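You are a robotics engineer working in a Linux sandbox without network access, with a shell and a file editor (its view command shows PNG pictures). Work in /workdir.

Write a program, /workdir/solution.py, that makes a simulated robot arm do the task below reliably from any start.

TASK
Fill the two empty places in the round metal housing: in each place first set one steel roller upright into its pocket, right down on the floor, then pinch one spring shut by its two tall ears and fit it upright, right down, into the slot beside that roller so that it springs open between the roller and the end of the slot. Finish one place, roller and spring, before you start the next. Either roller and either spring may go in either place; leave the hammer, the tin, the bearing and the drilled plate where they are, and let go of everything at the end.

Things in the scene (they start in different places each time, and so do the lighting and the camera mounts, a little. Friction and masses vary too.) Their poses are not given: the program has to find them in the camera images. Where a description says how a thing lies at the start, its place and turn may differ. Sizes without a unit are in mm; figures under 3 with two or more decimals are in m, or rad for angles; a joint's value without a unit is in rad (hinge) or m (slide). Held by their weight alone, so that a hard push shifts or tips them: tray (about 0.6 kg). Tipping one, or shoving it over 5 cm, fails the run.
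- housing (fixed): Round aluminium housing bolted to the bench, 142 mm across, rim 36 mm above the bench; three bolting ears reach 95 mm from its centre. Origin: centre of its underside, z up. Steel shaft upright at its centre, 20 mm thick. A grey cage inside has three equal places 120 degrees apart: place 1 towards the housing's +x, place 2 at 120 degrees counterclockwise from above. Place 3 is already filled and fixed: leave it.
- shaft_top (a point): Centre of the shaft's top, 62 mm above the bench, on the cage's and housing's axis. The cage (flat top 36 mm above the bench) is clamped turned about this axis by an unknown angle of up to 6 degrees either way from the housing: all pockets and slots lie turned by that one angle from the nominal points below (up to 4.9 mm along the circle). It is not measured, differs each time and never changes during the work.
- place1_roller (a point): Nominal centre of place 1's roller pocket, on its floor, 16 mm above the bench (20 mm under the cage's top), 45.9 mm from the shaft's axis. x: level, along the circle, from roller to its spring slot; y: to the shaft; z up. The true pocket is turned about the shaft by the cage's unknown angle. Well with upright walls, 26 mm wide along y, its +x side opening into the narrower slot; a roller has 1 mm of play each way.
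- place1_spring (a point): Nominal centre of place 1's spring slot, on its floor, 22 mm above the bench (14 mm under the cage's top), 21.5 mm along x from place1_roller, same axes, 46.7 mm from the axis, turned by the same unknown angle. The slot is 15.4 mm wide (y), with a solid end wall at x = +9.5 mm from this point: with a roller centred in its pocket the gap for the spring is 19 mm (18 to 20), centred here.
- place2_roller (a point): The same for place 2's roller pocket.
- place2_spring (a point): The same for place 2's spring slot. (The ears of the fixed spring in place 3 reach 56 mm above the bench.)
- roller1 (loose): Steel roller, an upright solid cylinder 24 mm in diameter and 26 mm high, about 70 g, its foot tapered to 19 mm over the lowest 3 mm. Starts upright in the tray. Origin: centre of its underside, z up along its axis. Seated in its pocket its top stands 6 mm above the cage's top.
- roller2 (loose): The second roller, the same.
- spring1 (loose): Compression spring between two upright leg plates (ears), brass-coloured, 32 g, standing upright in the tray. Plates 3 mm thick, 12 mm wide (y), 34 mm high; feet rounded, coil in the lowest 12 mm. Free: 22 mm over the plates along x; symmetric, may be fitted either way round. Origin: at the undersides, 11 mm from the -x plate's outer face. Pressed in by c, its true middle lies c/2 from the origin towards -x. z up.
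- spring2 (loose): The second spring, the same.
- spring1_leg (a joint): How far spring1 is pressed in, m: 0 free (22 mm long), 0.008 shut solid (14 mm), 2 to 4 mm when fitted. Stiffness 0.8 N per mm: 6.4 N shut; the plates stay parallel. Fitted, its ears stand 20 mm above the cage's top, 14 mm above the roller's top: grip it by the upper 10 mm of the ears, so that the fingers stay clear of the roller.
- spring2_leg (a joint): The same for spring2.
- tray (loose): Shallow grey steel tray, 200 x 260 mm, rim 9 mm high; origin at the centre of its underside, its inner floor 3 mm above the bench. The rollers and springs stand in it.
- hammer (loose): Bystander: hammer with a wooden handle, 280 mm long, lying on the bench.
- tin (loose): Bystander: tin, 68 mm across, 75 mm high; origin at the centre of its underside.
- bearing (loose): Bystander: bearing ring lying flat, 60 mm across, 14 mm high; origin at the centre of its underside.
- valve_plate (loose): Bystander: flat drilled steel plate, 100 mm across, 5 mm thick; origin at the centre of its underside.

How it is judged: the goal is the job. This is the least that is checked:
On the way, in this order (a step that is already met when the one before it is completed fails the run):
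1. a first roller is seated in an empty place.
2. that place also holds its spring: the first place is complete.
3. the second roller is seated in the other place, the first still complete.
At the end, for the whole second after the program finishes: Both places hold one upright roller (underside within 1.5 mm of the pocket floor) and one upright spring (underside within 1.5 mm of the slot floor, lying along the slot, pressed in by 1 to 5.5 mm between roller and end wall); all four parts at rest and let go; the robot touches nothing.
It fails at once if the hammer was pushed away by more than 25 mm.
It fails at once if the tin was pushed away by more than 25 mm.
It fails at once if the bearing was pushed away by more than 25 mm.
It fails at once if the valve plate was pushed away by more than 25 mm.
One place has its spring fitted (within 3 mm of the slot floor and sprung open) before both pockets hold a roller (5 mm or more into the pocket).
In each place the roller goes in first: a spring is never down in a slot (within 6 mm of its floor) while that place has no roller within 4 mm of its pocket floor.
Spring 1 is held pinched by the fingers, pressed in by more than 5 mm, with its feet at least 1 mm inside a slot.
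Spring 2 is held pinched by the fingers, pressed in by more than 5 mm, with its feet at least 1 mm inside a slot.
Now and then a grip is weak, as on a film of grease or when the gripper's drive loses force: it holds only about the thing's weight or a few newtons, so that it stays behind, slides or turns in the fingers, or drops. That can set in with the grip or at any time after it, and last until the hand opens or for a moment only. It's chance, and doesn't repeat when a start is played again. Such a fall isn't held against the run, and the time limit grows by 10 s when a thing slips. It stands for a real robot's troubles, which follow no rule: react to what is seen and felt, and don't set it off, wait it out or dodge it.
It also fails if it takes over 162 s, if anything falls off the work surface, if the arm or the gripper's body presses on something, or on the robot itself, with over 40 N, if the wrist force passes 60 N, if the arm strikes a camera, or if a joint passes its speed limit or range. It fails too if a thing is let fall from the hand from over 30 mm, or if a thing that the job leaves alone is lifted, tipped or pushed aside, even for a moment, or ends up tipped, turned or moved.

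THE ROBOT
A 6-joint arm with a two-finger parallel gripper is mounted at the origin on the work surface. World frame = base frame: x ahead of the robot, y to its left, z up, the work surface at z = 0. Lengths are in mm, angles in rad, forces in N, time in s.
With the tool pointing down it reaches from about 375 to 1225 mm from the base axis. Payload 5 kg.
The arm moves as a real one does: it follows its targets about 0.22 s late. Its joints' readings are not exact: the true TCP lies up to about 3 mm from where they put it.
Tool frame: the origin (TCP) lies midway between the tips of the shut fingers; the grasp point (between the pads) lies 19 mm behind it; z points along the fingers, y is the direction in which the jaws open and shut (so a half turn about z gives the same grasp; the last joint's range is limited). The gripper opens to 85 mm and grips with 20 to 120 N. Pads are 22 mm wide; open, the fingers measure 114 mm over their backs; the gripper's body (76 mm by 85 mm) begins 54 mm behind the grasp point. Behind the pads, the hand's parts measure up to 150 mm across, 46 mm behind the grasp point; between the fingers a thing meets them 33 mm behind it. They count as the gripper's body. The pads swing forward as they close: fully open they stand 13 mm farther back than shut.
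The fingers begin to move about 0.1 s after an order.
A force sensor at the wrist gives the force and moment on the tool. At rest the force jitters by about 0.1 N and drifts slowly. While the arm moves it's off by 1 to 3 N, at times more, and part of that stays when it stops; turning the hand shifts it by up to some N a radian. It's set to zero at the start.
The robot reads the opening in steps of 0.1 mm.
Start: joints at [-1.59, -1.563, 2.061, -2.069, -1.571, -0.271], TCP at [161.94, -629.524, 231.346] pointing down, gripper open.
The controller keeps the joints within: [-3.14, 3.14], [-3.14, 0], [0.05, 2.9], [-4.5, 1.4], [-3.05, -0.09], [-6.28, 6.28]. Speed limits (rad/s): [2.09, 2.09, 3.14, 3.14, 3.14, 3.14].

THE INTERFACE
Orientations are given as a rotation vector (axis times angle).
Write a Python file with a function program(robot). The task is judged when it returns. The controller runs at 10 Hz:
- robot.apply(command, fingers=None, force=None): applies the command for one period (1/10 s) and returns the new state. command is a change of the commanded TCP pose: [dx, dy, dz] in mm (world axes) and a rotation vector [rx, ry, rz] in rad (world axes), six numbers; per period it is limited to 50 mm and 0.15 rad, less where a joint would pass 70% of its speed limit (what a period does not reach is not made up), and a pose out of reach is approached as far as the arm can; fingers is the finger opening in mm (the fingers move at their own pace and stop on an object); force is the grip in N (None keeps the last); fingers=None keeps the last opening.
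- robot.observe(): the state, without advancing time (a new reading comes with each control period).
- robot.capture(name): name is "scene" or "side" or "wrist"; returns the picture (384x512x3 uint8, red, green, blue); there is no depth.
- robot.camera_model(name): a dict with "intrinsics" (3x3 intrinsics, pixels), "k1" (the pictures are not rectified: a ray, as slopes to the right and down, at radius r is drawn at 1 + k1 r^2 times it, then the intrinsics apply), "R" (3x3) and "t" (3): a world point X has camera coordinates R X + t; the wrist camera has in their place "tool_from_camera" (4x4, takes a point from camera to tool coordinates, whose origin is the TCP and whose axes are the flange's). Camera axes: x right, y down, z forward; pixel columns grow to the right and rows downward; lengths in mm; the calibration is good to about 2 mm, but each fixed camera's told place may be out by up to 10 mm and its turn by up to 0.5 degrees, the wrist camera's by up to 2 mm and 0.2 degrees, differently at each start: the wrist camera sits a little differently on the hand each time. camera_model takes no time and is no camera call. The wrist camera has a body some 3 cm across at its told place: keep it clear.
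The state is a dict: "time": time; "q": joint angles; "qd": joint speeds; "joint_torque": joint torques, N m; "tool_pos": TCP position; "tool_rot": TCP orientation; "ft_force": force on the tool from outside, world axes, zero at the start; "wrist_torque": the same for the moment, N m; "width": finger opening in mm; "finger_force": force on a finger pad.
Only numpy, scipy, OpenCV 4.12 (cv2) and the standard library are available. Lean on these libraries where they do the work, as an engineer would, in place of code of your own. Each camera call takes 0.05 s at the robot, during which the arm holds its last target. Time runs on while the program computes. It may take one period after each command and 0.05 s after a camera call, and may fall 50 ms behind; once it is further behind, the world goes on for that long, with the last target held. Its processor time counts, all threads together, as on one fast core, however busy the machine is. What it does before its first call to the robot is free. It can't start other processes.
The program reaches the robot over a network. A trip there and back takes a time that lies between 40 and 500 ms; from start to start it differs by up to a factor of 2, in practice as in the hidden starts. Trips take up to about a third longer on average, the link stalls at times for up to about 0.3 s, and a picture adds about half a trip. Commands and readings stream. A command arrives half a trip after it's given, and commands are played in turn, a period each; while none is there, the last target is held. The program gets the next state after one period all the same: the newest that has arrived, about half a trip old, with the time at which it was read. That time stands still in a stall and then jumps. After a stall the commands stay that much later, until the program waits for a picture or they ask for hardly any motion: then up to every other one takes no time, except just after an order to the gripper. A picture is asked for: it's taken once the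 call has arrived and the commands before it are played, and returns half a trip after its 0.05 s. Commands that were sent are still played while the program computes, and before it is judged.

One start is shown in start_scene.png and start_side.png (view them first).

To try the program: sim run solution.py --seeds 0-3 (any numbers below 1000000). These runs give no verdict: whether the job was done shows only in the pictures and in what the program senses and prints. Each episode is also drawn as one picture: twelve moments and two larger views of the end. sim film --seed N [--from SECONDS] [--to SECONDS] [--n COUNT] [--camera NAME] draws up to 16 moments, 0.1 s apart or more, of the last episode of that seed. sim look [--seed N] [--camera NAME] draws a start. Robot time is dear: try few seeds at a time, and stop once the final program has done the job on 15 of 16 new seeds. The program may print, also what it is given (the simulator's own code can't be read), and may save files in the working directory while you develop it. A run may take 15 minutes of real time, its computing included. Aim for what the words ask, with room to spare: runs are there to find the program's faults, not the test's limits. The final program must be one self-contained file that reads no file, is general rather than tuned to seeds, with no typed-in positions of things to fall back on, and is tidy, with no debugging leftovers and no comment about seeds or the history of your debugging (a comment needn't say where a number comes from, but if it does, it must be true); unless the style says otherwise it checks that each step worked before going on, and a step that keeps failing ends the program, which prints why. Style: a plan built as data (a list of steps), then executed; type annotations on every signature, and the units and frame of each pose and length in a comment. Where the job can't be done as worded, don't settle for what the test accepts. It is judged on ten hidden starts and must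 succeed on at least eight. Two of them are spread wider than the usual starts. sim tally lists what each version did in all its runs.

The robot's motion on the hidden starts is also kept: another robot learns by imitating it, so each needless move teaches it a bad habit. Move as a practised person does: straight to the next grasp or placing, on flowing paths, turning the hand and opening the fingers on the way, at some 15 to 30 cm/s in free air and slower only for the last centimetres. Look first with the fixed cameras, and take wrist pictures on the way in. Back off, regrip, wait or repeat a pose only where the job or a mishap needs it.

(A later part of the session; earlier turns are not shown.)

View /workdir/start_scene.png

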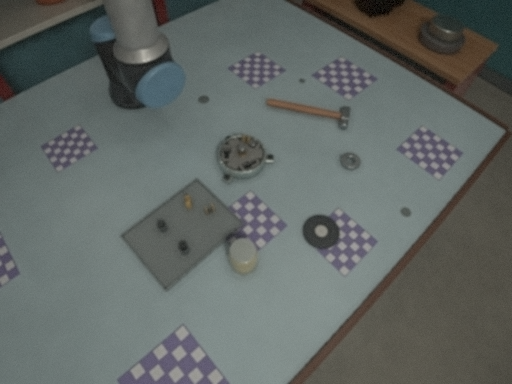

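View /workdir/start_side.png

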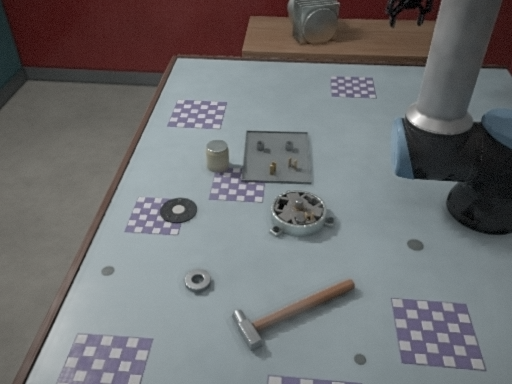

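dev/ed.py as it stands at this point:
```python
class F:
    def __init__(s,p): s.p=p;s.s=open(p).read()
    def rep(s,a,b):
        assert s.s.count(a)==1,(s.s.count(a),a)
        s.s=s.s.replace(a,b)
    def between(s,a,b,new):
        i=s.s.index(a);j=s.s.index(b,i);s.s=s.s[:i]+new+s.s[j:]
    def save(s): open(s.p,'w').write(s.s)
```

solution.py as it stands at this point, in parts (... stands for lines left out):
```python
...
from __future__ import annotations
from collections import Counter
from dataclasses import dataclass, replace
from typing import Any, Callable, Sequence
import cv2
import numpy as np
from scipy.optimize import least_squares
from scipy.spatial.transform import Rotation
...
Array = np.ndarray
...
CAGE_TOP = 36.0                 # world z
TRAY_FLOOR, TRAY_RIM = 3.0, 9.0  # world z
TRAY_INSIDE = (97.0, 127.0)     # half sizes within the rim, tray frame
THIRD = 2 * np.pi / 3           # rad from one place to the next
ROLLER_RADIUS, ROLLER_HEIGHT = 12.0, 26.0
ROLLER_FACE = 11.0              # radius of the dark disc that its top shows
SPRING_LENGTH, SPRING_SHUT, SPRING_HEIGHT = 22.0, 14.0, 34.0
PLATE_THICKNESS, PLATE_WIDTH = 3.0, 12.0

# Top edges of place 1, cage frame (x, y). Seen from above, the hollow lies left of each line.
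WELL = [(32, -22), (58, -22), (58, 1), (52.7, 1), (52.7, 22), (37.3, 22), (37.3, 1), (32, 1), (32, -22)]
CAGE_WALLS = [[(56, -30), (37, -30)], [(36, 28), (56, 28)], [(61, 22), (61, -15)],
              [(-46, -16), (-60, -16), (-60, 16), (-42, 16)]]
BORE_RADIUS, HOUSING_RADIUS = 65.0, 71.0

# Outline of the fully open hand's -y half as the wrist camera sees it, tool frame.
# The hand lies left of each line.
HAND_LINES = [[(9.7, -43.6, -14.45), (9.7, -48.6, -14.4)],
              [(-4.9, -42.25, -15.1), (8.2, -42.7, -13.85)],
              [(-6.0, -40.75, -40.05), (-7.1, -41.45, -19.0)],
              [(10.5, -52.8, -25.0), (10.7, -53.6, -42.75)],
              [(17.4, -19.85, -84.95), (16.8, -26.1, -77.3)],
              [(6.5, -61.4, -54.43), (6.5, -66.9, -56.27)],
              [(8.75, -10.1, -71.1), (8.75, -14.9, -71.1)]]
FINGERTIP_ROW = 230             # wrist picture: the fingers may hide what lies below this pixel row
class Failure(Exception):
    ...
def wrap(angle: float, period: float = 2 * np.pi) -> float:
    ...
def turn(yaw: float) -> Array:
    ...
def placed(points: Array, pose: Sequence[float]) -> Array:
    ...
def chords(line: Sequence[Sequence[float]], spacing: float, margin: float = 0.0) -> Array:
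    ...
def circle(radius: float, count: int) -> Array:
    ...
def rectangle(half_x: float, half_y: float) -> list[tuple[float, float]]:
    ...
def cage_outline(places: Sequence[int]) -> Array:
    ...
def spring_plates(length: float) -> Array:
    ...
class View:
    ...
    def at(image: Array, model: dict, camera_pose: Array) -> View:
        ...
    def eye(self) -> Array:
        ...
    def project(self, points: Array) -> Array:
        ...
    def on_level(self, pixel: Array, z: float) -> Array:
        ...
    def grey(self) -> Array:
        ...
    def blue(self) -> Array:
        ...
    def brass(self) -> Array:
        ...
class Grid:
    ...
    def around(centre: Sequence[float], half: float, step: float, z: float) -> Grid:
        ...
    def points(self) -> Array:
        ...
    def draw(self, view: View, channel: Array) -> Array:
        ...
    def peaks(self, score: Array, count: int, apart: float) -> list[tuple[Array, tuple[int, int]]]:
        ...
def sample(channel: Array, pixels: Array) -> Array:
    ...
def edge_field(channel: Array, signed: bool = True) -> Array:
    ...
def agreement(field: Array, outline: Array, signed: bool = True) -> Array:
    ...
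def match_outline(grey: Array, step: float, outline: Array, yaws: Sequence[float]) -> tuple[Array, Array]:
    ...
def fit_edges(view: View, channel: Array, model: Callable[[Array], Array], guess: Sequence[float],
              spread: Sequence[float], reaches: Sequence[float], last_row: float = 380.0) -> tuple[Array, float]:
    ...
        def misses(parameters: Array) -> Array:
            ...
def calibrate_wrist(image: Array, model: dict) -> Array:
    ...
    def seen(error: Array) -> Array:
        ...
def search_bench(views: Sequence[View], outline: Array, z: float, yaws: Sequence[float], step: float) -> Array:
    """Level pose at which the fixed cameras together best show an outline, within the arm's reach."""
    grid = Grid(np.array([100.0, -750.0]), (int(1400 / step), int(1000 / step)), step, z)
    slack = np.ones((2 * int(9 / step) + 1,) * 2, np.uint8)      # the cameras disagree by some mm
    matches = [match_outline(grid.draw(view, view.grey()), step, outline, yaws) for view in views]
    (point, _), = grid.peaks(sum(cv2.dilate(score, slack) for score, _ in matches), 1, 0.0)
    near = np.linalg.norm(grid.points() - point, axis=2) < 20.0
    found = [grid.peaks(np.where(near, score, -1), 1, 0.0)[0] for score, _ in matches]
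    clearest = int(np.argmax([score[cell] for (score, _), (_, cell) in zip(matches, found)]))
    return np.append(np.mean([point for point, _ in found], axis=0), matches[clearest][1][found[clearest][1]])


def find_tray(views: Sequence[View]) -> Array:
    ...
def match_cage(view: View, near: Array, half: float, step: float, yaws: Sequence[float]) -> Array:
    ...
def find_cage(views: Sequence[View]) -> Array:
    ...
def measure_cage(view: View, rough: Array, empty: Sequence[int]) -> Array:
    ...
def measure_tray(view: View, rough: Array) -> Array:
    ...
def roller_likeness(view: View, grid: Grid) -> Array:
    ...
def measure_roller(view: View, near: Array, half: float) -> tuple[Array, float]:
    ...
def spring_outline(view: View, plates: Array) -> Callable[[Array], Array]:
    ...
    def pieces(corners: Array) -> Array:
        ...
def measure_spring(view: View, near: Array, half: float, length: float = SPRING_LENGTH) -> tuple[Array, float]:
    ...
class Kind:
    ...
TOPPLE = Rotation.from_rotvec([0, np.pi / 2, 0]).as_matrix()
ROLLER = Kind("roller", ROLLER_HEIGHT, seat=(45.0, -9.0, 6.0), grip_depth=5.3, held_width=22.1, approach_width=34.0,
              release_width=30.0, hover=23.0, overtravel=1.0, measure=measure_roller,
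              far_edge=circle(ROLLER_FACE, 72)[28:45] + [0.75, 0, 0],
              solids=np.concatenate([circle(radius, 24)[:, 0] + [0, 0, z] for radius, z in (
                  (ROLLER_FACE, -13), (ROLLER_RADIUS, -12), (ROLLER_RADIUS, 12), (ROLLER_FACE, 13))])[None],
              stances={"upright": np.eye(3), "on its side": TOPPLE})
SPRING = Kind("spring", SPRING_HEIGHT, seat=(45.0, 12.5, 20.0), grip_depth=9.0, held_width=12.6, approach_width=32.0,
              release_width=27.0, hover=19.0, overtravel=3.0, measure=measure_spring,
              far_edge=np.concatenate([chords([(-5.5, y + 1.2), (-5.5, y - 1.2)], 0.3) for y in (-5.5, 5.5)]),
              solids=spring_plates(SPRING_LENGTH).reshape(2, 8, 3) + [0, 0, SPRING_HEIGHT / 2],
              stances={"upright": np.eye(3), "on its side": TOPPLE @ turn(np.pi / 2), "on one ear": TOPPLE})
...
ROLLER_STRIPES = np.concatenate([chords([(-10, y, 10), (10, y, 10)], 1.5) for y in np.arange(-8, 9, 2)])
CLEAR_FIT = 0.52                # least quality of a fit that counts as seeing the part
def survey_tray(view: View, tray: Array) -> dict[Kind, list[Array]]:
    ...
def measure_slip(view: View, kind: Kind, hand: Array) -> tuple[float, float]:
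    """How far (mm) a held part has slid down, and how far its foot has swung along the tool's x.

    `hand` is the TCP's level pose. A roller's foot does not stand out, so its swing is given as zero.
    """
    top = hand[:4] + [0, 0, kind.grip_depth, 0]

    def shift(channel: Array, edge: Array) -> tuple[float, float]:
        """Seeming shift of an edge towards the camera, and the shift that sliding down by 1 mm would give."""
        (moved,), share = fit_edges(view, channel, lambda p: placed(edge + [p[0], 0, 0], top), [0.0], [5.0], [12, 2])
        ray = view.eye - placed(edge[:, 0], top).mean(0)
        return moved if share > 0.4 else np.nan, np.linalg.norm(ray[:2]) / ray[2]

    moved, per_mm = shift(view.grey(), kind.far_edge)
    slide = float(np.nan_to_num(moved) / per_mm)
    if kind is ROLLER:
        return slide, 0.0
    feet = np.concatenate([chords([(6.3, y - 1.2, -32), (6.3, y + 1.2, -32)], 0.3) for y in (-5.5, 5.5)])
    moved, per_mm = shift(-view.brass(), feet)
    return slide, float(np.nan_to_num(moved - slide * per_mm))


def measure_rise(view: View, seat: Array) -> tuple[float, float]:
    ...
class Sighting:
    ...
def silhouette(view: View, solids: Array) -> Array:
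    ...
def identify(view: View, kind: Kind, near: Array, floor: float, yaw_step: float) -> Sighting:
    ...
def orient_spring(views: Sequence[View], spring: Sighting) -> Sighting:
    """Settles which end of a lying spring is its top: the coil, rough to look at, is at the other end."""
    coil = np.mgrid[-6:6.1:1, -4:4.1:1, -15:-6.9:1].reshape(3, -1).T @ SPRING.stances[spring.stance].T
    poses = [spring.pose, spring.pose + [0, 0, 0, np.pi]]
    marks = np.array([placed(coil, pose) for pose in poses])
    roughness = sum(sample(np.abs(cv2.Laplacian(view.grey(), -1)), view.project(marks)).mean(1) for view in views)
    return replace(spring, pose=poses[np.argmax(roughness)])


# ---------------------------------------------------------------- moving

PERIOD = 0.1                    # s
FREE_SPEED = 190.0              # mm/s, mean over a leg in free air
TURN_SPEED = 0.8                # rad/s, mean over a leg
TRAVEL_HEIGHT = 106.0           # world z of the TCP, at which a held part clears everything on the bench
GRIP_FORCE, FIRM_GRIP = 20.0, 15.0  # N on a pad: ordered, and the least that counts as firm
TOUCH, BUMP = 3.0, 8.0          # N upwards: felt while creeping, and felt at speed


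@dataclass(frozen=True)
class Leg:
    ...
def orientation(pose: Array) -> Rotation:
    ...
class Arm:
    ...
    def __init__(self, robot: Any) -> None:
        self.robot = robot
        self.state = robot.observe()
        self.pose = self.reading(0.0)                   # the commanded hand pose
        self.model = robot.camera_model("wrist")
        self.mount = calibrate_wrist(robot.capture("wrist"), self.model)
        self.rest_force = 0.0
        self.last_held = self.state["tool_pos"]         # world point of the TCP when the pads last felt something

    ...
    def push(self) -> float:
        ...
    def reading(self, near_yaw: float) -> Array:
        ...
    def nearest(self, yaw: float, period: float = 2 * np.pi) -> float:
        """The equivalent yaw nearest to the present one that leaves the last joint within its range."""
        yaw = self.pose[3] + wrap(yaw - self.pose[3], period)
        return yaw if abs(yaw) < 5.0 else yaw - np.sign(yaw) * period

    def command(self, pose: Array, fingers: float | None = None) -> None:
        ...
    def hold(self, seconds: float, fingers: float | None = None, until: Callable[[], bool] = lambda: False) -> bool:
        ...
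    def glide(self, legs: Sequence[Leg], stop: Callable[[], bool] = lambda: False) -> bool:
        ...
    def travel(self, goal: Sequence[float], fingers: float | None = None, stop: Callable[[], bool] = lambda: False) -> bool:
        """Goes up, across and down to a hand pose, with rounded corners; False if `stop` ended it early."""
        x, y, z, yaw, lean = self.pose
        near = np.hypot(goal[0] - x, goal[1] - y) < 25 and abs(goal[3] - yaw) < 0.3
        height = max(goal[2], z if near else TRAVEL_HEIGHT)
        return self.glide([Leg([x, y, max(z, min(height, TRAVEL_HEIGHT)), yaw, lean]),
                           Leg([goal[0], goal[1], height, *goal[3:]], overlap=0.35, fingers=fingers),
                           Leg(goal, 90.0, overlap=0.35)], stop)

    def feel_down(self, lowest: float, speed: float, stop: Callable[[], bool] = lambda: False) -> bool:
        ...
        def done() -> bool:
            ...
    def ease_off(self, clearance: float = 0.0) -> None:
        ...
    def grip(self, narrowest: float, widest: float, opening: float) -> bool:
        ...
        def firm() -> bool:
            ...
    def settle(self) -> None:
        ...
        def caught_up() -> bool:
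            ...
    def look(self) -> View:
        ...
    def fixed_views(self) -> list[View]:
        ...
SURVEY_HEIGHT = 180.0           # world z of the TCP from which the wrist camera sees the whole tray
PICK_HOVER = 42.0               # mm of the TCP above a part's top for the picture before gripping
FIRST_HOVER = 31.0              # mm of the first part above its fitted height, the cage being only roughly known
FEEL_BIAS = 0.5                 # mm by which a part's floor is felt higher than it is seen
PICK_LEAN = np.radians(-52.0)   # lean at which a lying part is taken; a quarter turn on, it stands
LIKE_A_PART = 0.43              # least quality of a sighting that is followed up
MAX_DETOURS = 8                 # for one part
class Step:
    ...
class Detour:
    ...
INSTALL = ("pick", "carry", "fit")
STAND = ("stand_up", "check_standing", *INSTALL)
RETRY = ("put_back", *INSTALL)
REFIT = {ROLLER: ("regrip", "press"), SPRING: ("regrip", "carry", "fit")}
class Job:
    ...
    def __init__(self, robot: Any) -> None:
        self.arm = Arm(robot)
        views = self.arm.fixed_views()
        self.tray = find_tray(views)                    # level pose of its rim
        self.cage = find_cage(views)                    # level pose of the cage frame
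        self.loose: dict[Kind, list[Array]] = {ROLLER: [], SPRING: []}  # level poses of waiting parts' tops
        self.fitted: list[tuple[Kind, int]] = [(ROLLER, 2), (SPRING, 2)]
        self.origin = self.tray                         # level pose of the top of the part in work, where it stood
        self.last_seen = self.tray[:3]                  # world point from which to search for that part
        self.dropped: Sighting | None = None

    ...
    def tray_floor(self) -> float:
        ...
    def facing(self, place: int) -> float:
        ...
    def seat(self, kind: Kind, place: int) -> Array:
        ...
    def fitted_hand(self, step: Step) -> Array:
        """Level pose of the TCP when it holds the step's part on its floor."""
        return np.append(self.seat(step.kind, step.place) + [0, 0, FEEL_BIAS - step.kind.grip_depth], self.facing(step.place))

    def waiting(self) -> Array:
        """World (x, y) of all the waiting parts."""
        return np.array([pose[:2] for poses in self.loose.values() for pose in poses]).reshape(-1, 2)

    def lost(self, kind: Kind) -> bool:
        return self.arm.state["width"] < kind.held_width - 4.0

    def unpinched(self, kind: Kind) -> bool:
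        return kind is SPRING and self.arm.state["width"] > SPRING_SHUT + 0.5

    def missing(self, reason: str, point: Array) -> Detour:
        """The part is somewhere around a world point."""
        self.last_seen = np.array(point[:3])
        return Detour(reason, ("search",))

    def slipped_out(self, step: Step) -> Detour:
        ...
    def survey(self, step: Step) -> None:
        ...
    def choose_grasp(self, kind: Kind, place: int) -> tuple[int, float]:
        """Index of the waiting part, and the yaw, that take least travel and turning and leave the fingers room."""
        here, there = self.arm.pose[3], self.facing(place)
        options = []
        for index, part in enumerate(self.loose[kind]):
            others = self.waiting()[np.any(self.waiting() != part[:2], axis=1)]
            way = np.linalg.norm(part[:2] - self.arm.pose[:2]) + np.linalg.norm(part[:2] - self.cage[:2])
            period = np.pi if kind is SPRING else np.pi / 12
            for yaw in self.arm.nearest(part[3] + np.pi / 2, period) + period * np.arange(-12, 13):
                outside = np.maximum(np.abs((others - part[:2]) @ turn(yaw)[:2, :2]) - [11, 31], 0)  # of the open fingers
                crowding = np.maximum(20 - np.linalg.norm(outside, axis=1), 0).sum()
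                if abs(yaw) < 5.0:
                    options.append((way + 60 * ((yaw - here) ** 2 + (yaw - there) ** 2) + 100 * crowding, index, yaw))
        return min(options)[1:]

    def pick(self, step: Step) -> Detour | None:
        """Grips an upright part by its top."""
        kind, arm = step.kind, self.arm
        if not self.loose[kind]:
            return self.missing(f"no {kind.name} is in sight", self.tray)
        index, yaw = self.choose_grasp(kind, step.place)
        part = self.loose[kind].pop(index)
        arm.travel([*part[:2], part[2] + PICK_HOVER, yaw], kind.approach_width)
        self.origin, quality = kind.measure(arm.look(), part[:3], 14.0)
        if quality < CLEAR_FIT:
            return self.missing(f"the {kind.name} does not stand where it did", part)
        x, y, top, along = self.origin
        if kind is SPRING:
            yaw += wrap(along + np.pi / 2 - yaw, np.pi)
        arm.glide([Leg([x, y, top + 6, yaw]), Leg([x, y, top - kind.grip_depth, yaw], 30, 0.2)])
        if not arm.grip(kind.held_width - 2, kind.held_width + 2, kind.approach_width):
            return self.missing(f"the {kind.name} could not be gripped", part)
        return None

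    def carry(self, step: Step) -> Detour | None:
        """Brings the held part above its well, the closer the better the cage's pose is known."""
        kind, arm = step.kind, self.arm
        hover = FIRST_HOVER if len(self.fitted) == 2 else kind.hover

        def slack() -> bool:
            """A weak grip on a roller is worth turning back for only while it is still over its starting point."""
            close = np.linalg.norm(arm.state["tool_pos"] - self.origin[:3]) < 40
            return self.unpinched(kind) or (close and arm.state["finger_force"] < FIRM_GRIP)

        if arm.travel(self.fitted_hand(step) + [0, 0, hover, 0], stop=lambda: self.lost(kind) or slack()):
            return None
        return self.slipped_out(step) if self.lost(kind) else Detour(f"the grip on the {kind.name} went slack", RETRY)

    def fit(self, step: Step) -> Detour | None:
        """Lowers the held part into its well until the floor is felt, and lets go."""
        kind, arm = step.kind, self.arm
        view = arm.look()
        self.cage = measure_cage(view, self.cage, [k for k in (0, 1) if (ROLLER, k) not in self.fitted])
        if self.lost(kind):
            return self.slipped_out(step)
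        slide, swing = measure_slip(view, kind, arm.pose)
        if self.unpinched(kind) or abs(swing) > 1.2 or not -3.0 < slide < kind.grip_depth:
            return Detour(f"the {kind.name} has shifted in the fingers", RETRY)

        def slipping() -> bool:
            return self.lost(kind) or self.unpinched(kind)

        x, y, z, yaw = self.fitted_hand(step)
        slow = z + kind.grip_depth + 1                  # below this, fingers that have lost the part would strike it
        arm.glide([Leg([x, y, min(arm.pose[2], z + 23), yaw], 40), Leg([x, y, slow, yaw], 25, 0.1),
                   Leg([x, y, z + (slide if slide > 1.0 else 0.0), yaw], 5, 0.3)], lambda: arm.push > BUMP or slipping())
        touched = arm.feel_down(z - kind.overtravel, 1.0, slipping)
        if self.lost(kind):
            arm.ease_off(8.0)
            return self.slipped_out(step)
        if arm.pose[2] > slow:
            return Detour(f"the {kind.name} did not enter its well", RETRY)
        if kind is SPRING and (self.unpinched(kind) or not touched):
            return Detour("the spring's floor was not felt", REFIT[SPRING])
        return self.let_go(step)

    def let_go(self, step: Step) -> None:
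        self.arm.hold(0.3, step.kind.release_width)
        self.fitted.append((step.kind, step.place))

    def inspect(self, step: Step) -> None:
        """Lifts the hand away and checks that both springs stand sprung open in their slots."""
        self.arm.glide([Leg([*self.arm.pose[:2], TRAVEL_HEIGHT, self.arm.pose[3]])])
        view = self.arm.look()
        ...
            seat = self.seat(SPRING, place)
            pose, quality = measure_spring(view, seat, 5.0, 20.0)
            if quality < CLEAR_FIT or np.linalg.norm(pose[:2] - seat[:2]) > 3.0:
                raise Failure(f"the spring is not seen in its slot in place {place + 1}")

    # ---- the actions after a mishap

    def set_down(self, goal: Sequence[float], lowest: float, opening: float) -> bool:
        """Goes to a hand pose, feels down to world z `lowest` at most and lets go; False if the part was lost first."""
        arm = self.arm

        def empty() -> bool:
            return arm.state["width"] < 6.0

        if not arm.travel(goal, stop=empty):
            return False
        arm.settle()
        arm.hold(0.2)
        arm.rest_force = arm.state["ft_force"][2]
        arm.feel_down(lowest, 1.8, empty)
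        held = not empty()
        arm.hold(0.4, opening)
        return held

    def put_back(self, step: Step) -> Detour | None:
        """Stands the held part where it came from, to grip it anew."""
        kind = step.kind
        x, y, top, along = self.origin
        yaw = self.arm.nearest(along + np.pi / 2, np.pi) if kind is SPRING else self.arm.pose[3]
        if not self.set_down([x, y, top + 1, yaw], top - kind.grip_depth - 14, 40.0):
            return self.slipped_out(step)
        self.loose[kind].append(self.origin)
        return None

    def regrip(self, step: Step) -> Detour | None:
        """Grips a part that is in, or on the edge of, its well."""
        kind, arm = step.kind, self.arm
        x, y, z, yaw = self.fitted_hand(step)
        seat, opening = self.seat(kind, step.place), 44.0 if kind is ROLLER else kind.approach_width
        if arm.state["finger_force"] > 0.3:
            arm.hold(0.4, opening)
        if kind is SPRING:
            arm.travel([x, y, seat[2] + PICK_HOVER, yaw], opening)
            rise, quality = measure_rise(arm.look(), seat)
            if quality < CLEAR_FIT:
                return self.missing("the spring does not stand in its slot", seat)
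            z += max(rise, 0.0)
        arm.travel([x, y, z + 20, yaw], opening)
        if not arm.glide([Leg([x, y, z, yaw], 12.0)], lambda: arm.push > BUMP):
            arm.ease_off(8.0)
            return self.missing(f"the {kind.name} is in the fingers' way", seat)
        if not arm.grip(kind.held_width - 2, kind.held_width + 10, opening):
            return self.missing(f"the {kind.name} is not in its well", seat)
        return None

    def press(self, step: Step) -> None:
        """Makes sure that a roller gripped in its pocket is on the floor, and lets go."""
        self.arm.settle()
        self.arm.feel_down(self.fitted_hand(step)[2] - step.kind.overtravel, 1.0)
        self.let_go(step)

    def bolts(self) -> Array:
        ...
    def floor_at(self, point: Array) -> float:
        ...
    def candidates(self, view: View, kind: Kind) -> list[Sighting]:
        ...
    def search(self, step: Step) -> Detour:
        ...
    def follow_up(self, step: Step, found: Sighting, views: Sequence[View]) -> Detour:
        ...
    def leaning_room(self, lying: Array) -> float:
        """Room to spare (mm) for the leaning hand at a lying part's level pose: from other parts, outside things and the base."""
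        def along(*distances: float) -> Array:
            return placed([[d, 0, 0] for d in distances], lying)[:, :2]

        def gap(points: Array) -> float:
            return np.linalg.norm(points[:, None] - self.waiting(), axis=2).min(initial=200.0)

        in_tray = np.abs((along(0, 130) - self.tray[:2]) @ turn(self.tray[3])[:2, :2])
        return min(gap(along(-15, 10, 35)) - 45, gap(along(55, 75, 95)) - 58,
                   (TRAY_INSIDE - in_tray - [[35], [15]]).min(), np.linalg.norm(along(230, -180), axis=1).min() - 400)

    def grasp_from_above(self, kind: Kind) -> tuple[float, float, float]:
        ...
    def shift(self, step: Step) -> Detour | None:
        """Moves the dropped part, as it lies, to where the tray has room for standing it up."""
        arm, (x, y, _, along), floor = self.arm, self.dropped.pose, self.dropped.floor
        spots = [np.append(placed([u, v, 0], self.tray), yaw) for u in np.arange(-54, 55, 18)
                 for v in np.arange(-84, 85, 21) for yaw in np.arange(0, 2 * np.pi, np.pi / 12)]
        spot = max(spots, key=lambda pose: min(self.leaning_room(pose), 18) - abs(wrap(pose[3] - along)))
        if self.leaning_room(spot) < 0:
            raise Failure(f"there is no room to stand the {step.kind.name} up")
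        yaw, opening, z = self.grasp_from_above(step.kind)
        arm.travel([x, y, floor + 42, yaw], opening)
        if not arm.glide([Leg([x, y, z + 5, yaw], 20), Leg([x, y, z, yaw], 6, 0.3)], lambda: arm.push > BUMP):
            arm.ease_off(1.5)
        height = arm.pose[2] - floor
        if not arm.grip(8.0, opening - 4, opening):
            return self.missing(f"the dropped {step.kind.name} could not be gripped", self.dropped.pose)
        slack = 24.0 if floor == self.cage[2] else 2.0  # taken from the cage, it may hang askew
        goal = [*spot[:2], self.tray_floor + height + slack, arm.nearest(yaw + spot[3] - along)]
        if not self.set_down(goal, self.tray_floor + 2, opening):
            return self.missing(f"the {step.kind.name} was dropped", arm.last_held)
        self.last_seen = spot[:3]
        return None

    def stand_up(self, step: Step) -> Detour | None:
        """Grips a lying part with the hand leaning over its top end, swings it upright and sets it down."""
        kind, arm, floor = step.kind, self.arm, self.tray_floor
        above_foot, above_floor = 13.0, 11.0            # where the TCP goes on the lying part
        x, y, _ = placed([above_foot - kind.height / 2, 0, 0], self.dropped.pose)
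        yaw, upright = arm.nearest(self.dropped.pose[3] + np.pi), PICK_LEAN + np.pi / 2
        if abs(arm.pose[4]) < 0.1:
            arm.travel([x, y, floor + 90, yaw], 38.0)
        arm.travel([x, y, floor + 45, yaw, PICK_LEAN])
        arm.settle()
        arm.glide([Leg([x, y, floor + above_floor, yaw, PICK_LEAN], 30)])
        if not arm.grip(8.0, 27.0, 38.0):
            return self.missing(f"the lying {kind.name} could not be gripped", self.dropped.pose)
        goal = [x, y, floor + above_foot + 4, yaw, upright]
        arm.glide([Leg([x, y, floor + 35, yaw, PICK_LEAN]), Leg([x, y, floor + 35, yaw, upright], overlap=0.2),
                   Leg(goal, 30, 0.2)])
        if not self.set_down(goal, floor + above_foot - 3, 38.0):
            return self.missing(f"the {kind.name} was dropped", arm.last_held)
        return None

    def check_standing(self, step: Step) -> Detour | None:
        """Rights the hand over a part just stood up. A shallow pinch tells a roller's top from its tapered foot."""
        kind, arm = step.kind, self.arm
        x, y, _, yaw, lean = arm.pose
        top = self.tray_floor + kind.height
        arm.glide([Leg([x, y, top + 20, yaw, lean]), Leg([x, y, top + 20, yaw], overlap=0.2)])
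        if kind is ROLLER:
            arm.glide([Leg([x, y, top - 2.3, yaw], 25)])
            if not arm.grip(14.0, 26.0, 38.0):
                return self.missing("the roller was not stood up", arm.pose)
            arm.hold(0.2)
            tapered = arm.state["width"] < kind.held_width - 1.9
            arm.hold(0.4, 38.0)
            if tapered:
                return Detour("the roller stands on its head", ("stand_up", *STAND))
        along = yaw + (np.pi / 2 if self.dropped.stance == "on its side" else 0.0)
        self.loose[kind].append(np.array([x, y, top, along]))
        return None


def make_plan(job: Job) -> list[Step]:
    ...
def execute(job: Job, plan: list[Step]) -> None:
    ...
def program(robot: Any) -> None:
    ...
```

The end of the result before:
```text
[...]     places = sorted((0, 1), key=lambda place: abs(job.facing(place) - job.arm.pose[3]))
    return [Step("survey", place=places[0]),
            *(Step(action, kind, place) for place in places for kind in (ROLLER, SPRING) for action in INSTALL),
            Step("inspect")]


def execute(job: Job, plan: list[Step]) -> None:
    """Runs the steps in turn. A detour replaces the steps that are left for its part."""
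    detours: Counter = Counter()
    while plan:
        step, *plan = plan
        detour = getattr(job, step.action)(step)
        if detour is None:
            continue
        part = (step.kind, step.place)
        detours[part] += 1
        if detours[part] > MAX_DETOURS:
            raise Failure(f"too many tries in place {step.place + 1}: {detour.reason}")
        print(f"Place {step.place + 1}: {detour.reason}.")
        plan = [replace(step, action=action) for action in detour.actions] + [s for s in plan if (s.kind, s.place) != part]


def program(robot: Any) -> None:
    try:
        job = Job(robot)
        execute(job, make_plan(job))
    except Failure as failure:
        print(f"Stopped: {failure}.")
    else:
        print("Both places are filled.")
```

```bash
cd /workdir; python3 - <<'E'
import sys;sys.path.insert(0,'dev')
from ed import F
f=F('dev/part2.py')
f.rep("return yaw if abs(yaw) < 5.0 else yaw - np.sign(yaw) * period","return yaw if abs(yaw) < YAW_LIMIT or abs(yaw - self.pose[3]) < 0.2 else yaw - np.sign(yaw) * period")
f.rep("if abs(yaw) < 5.0:","if abs(yaw) < YAW_LIMIT:")
f.rep("TRAVEL_HEIGHT = ","YAW_LIMIT = 5.55                # rad either way, world; keeps the last joint within its range\nTRAVEL_HEIGHT = ")
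f.rep('''lowest: float, opening: float) -> bool:
        """Goes to a hand pose, feels down to world z `lowest` at most and lets go; False if the part was lost first."""''','''lowest: float, opening: float, speed: float = 1.8) -> bool:
        """Goes to a hand pose, feels down (mm/s) to world z `lowest` at most and lets go; False if the part was lost."""''')
f.rep("arm.feel_down(lowest, 1.8, empty)","arm.feel_down(lowest, speed, empty)")
f.rep('''        arm.settle()
        arm.hold(0.2)
        arm.rest_force''','''        arm.settle()
        arm.hold(0.2, until=empty)
        arm.rest_force''')
f.between("        x, y, top, along = self.origin\n        yaw = self.arm.nearest","            return self.slipped_out(step)\n        self.loose",'''        x, y, top, along = self.origin                  # world, mm and rad
        yaw = self.arm.nearest(along + np.pi / 2, np.pi) if kind is SPRING else self.arm.pose[3]
        # A weak grip yields, so it may go straight back; a firm one may by now sit some mm deeper on the part.
        deeper, speed = (0.0, 5.0) if self.arm.state["finger_force"] < FIRM_GRIP else (14.0, 1.8)
        if not self.set_down([x, y, top + 2, yaw], top - kind.grip_depth - deeper, kind.approach_width + 4, speed):
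''')
f.rep('''        return np.append(self.seat(step.kind, step.place) + [0, 0, FEEL_BIAS - step.kind.grip_depth], self.facing(step.place))
''','''        point = self.seat(step.kind, step.place) + [0, 0, FEEL_BIAS - step.kind.grip_depth]
        return np.append(point, self.facing(step.place))
''')
f.rep('''"""Room to spare (mm) for the leaning hand at a lying part's level pose: from other parts, outside things and the base."""''','''"""Room to spare (mm) for the hand leaning over a lying part's level pose.

        It must miss the waiting parts, stay over the tray, where nothing tall stands, and keep away from the base.
        """''')
f.rep('''        x, y, top, along = self.origin
        if kind''','''        x, y, top, along = self.origin                  # world, mm and rad
        if kind''')
f.rep('''        x, y, z, yaw = self.fitted_hand(step)
        slow = z + kind.grip_depth + 1                  # below this, fingers that have lost the part would strike it''','''        x, y, z, yaw = self.fitted_hand(step)           # world, mm and rad
        slow = z + kind.grip_depth + 1                  # world z below which fingers that lost the part would strike it''')
f.rep('''        x, y, z, yaw = self.fitted_hand(step)
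        seat,''','''        x, y, z, yaw = self.fitted_hand(step)           # world, mm and rad
        seat,''')
f.rep("# where the TCP goes on the lying part","# mm; where the TCP goes on the lying part")
f.rep("        x, y, _, yaw, lean = arm.pose\n        top = self.tray_floor + kind.height\n","        x, y, _, yaw, lean = arm.pose                   # world, mm and rad\n        top = self.tray_floor + kind.height             # world z\n")
f.rep("        x, y, z, yaw, lean = self.pose\n","        x, y, z, yaw, lean = self.pose                  # world, mm and rad\n")
f.rep("        spots = [np.append","        # Level poses all over the tray.\n        spots = [np.append")
f.rep("# taken from the cage, it may hang askew","# mm; taken from the cage, it may hang askew")
f.rep("        height = arm.pose[2] - floor\n","        height = arm.pose[2] - floor                    # mm of the TCP above the part's floor\n")
f.rep("        self.rest_force = 0.0\n","        self.rest_force = 0.0                           # N, world z\n")
f.rep('''    def lost(self, kind: Kind) -> bool:
''','''    def lost(self, kind: Kind) -> bool:
        """The fingers have closed well past the part's width."""
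''')
f.rep('''    def unpinched(self, kind: Kind) -> bool:
''','''    def unpinched(self, kind: Kind) -> bool:
        """A spring has pushed the fingers apart."""
''')
f.rep('''    def let_go(self, step: Step) -> None:
''','''    def let_go(self, step: Step) -> None:
        """Releases a fitted part."""
''')
f.rep("        self.fitted: list[tuple[Kind, int]] = [(ROLLER, 2), (SPRING, 2)]\n","        self.fitted: list[tuple[Kind, int]] = [(ROLLER, 2), (SPRING, 2)]  # places count from 0\n")
f.rep('''        self.mount = calibrate_wrist(robot.capture("wrist"), self.model)\n''','''        self.mount = calibrate_wrist(robot.capture("wrist"), self.model)    # camera's pose in the tool frame\n''')
f.save()
f=F('dev/part1.py')
f.rep("HAND_LINES = ","HAND_LINES = ") 
f.rep("# Outline of the fully open hand's -y half as the wrist camera sees it, tool frame.","# Outline of the fully open hand's -y half as the wrist camera sees it, tool frame, mm.")
f.rep("    grid = Grid(np.array([100.0, -750.0]), (int(1400 / step), int(1000 / step)), step, z)","    grid = Grid(np.array([100.0, -750.0]), (int(1400 / step), int(1000 / step)), step, z)    # world, mm")
f.rep("    feet = np.concatenate","    # Near edges of the ears' feet; origin on the spring's top, x to the camera, mm.\n    feet = np.concatenate")
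f.rep("    coil = np.mgrid","    # Points in the coil, about the lying spring's middle, mm.\n    coil = np.mgrid")
f.save()
E
cat dev/part1.py dev/part2.py > solution.py; awk 'length>125{print FNR": "length}' solution.py; python3 - <<'E'
import ast
t=ast.parse(open('/workdir/solution.py').read())
for n in ast.walk(t):
    if isinstance(n,ast.FunctionDef) and (n.returns is None or any(a.annotation is None and a.arg!='self' for a in n.args.args)): print('unannotated',n.name)
names=[n.id for n in ast.walk(t) if isinstance(n,ast.Name)]+[n.attr for n in ast.walk(t) if isinstance(n,ast.Attribute)]
for n in ast.walk(t):
    if isinstance(n,ast.FunctionDef) and n.name not in names: print('only by name:',n.name)
    if isinstance(n,ast.Name) and n.id.isupper() and names.count(n.id)==1: print('unused',n.id)
E
sim run solution.py --seeds 100-107 | grep -v printed: | sed 's/(forces smoothed.*limit)//'
```

```text
only by name: program
only by name: __init__
only by name: __init__
only by name: survey
only by name: pick
only by name: carry
only by name: inspect
only by name: put_back
only by name: regrip
only by name: press
only by name: search
only by name: stand_up
only by name: check_standing
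seed 100: ran (62.21 s, 1.11 s of it while the program computed)
  peaks : {'wrist_N': 16.01, 'joint_speed': 0.49}
    Both places are filled.
seed 101: ran (59.34 s, 1.16 s of it while the program computed)
  peaks : {'wrist_N': 11.38, 'joint_speed': 0.38}
    Both places are filled.
seed 102: ran (63.28 s, 1.02 s of it while the program computed)
  peaks : {'wrist_N': 11.83, 'joint_speed': 0.45}
    Place 2: the grip on the roller went slack.
    Both places are filled.
seed 103: ran (63.93 s, 0.91 s of it while the program computed)
  peaks : {'wrist_N': 13.39, 'joint_speed': 0.37}
    Both places are filled.
seed 104: ran (61.25 s, 1.71 s of it while the program computed)
  peaks : {'wrist_N': 13.19, 'joint_speed': 0.48}
    Both places are filled.
seed 105: ran (65.74 s, 1.14 s of it while the program computed)
  peaks : {'wrist_N': 12.32, 'joint_speed': 0.38}
    Both places are filled.
seed 106: ran (73.38 s, 0.97 s of it while the program computed)
  peaks : {'wrist_N': 15.64, 'joint_speed': 0.35}
    Place 2: the grip on the roller went slack.
    Place 2: the roller stayed behind.
    Place 1: the grip on the roller went slack.
    Place 1: the roller stayed behind.
    Both places are filled.
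seed 107: ran (70.94 s, 1.23 s of it while the program computed)
  peaks : {'wrist_N': 13.84, 'joint_speed': 0.39}
    Place 1: the grip on the roller went slack.
    Place 1: the roller stayed behind.
    Both places are filled.
seed 100 drawn, picture: /workdir/pics/film_64_100.png
seed 101 drawn, picture: /workdir/pics/film_64_101.png
seed 102 drawn, picture: /workdir/pics/film_64_102.png
seed 103 drawn, picture: /workdir/pics/film_64_103.png
seed 104 drawn, picture: /workdir/pics/film_64_104.png
seed 105 drawn, picture: /workdir/pics/film_64_105.png
seed 106 drawn, picture: /workdir/pics/film_64_106.png
seed 107 drawn, picture: /workdir/pics/film_64_107.png
8 run
```

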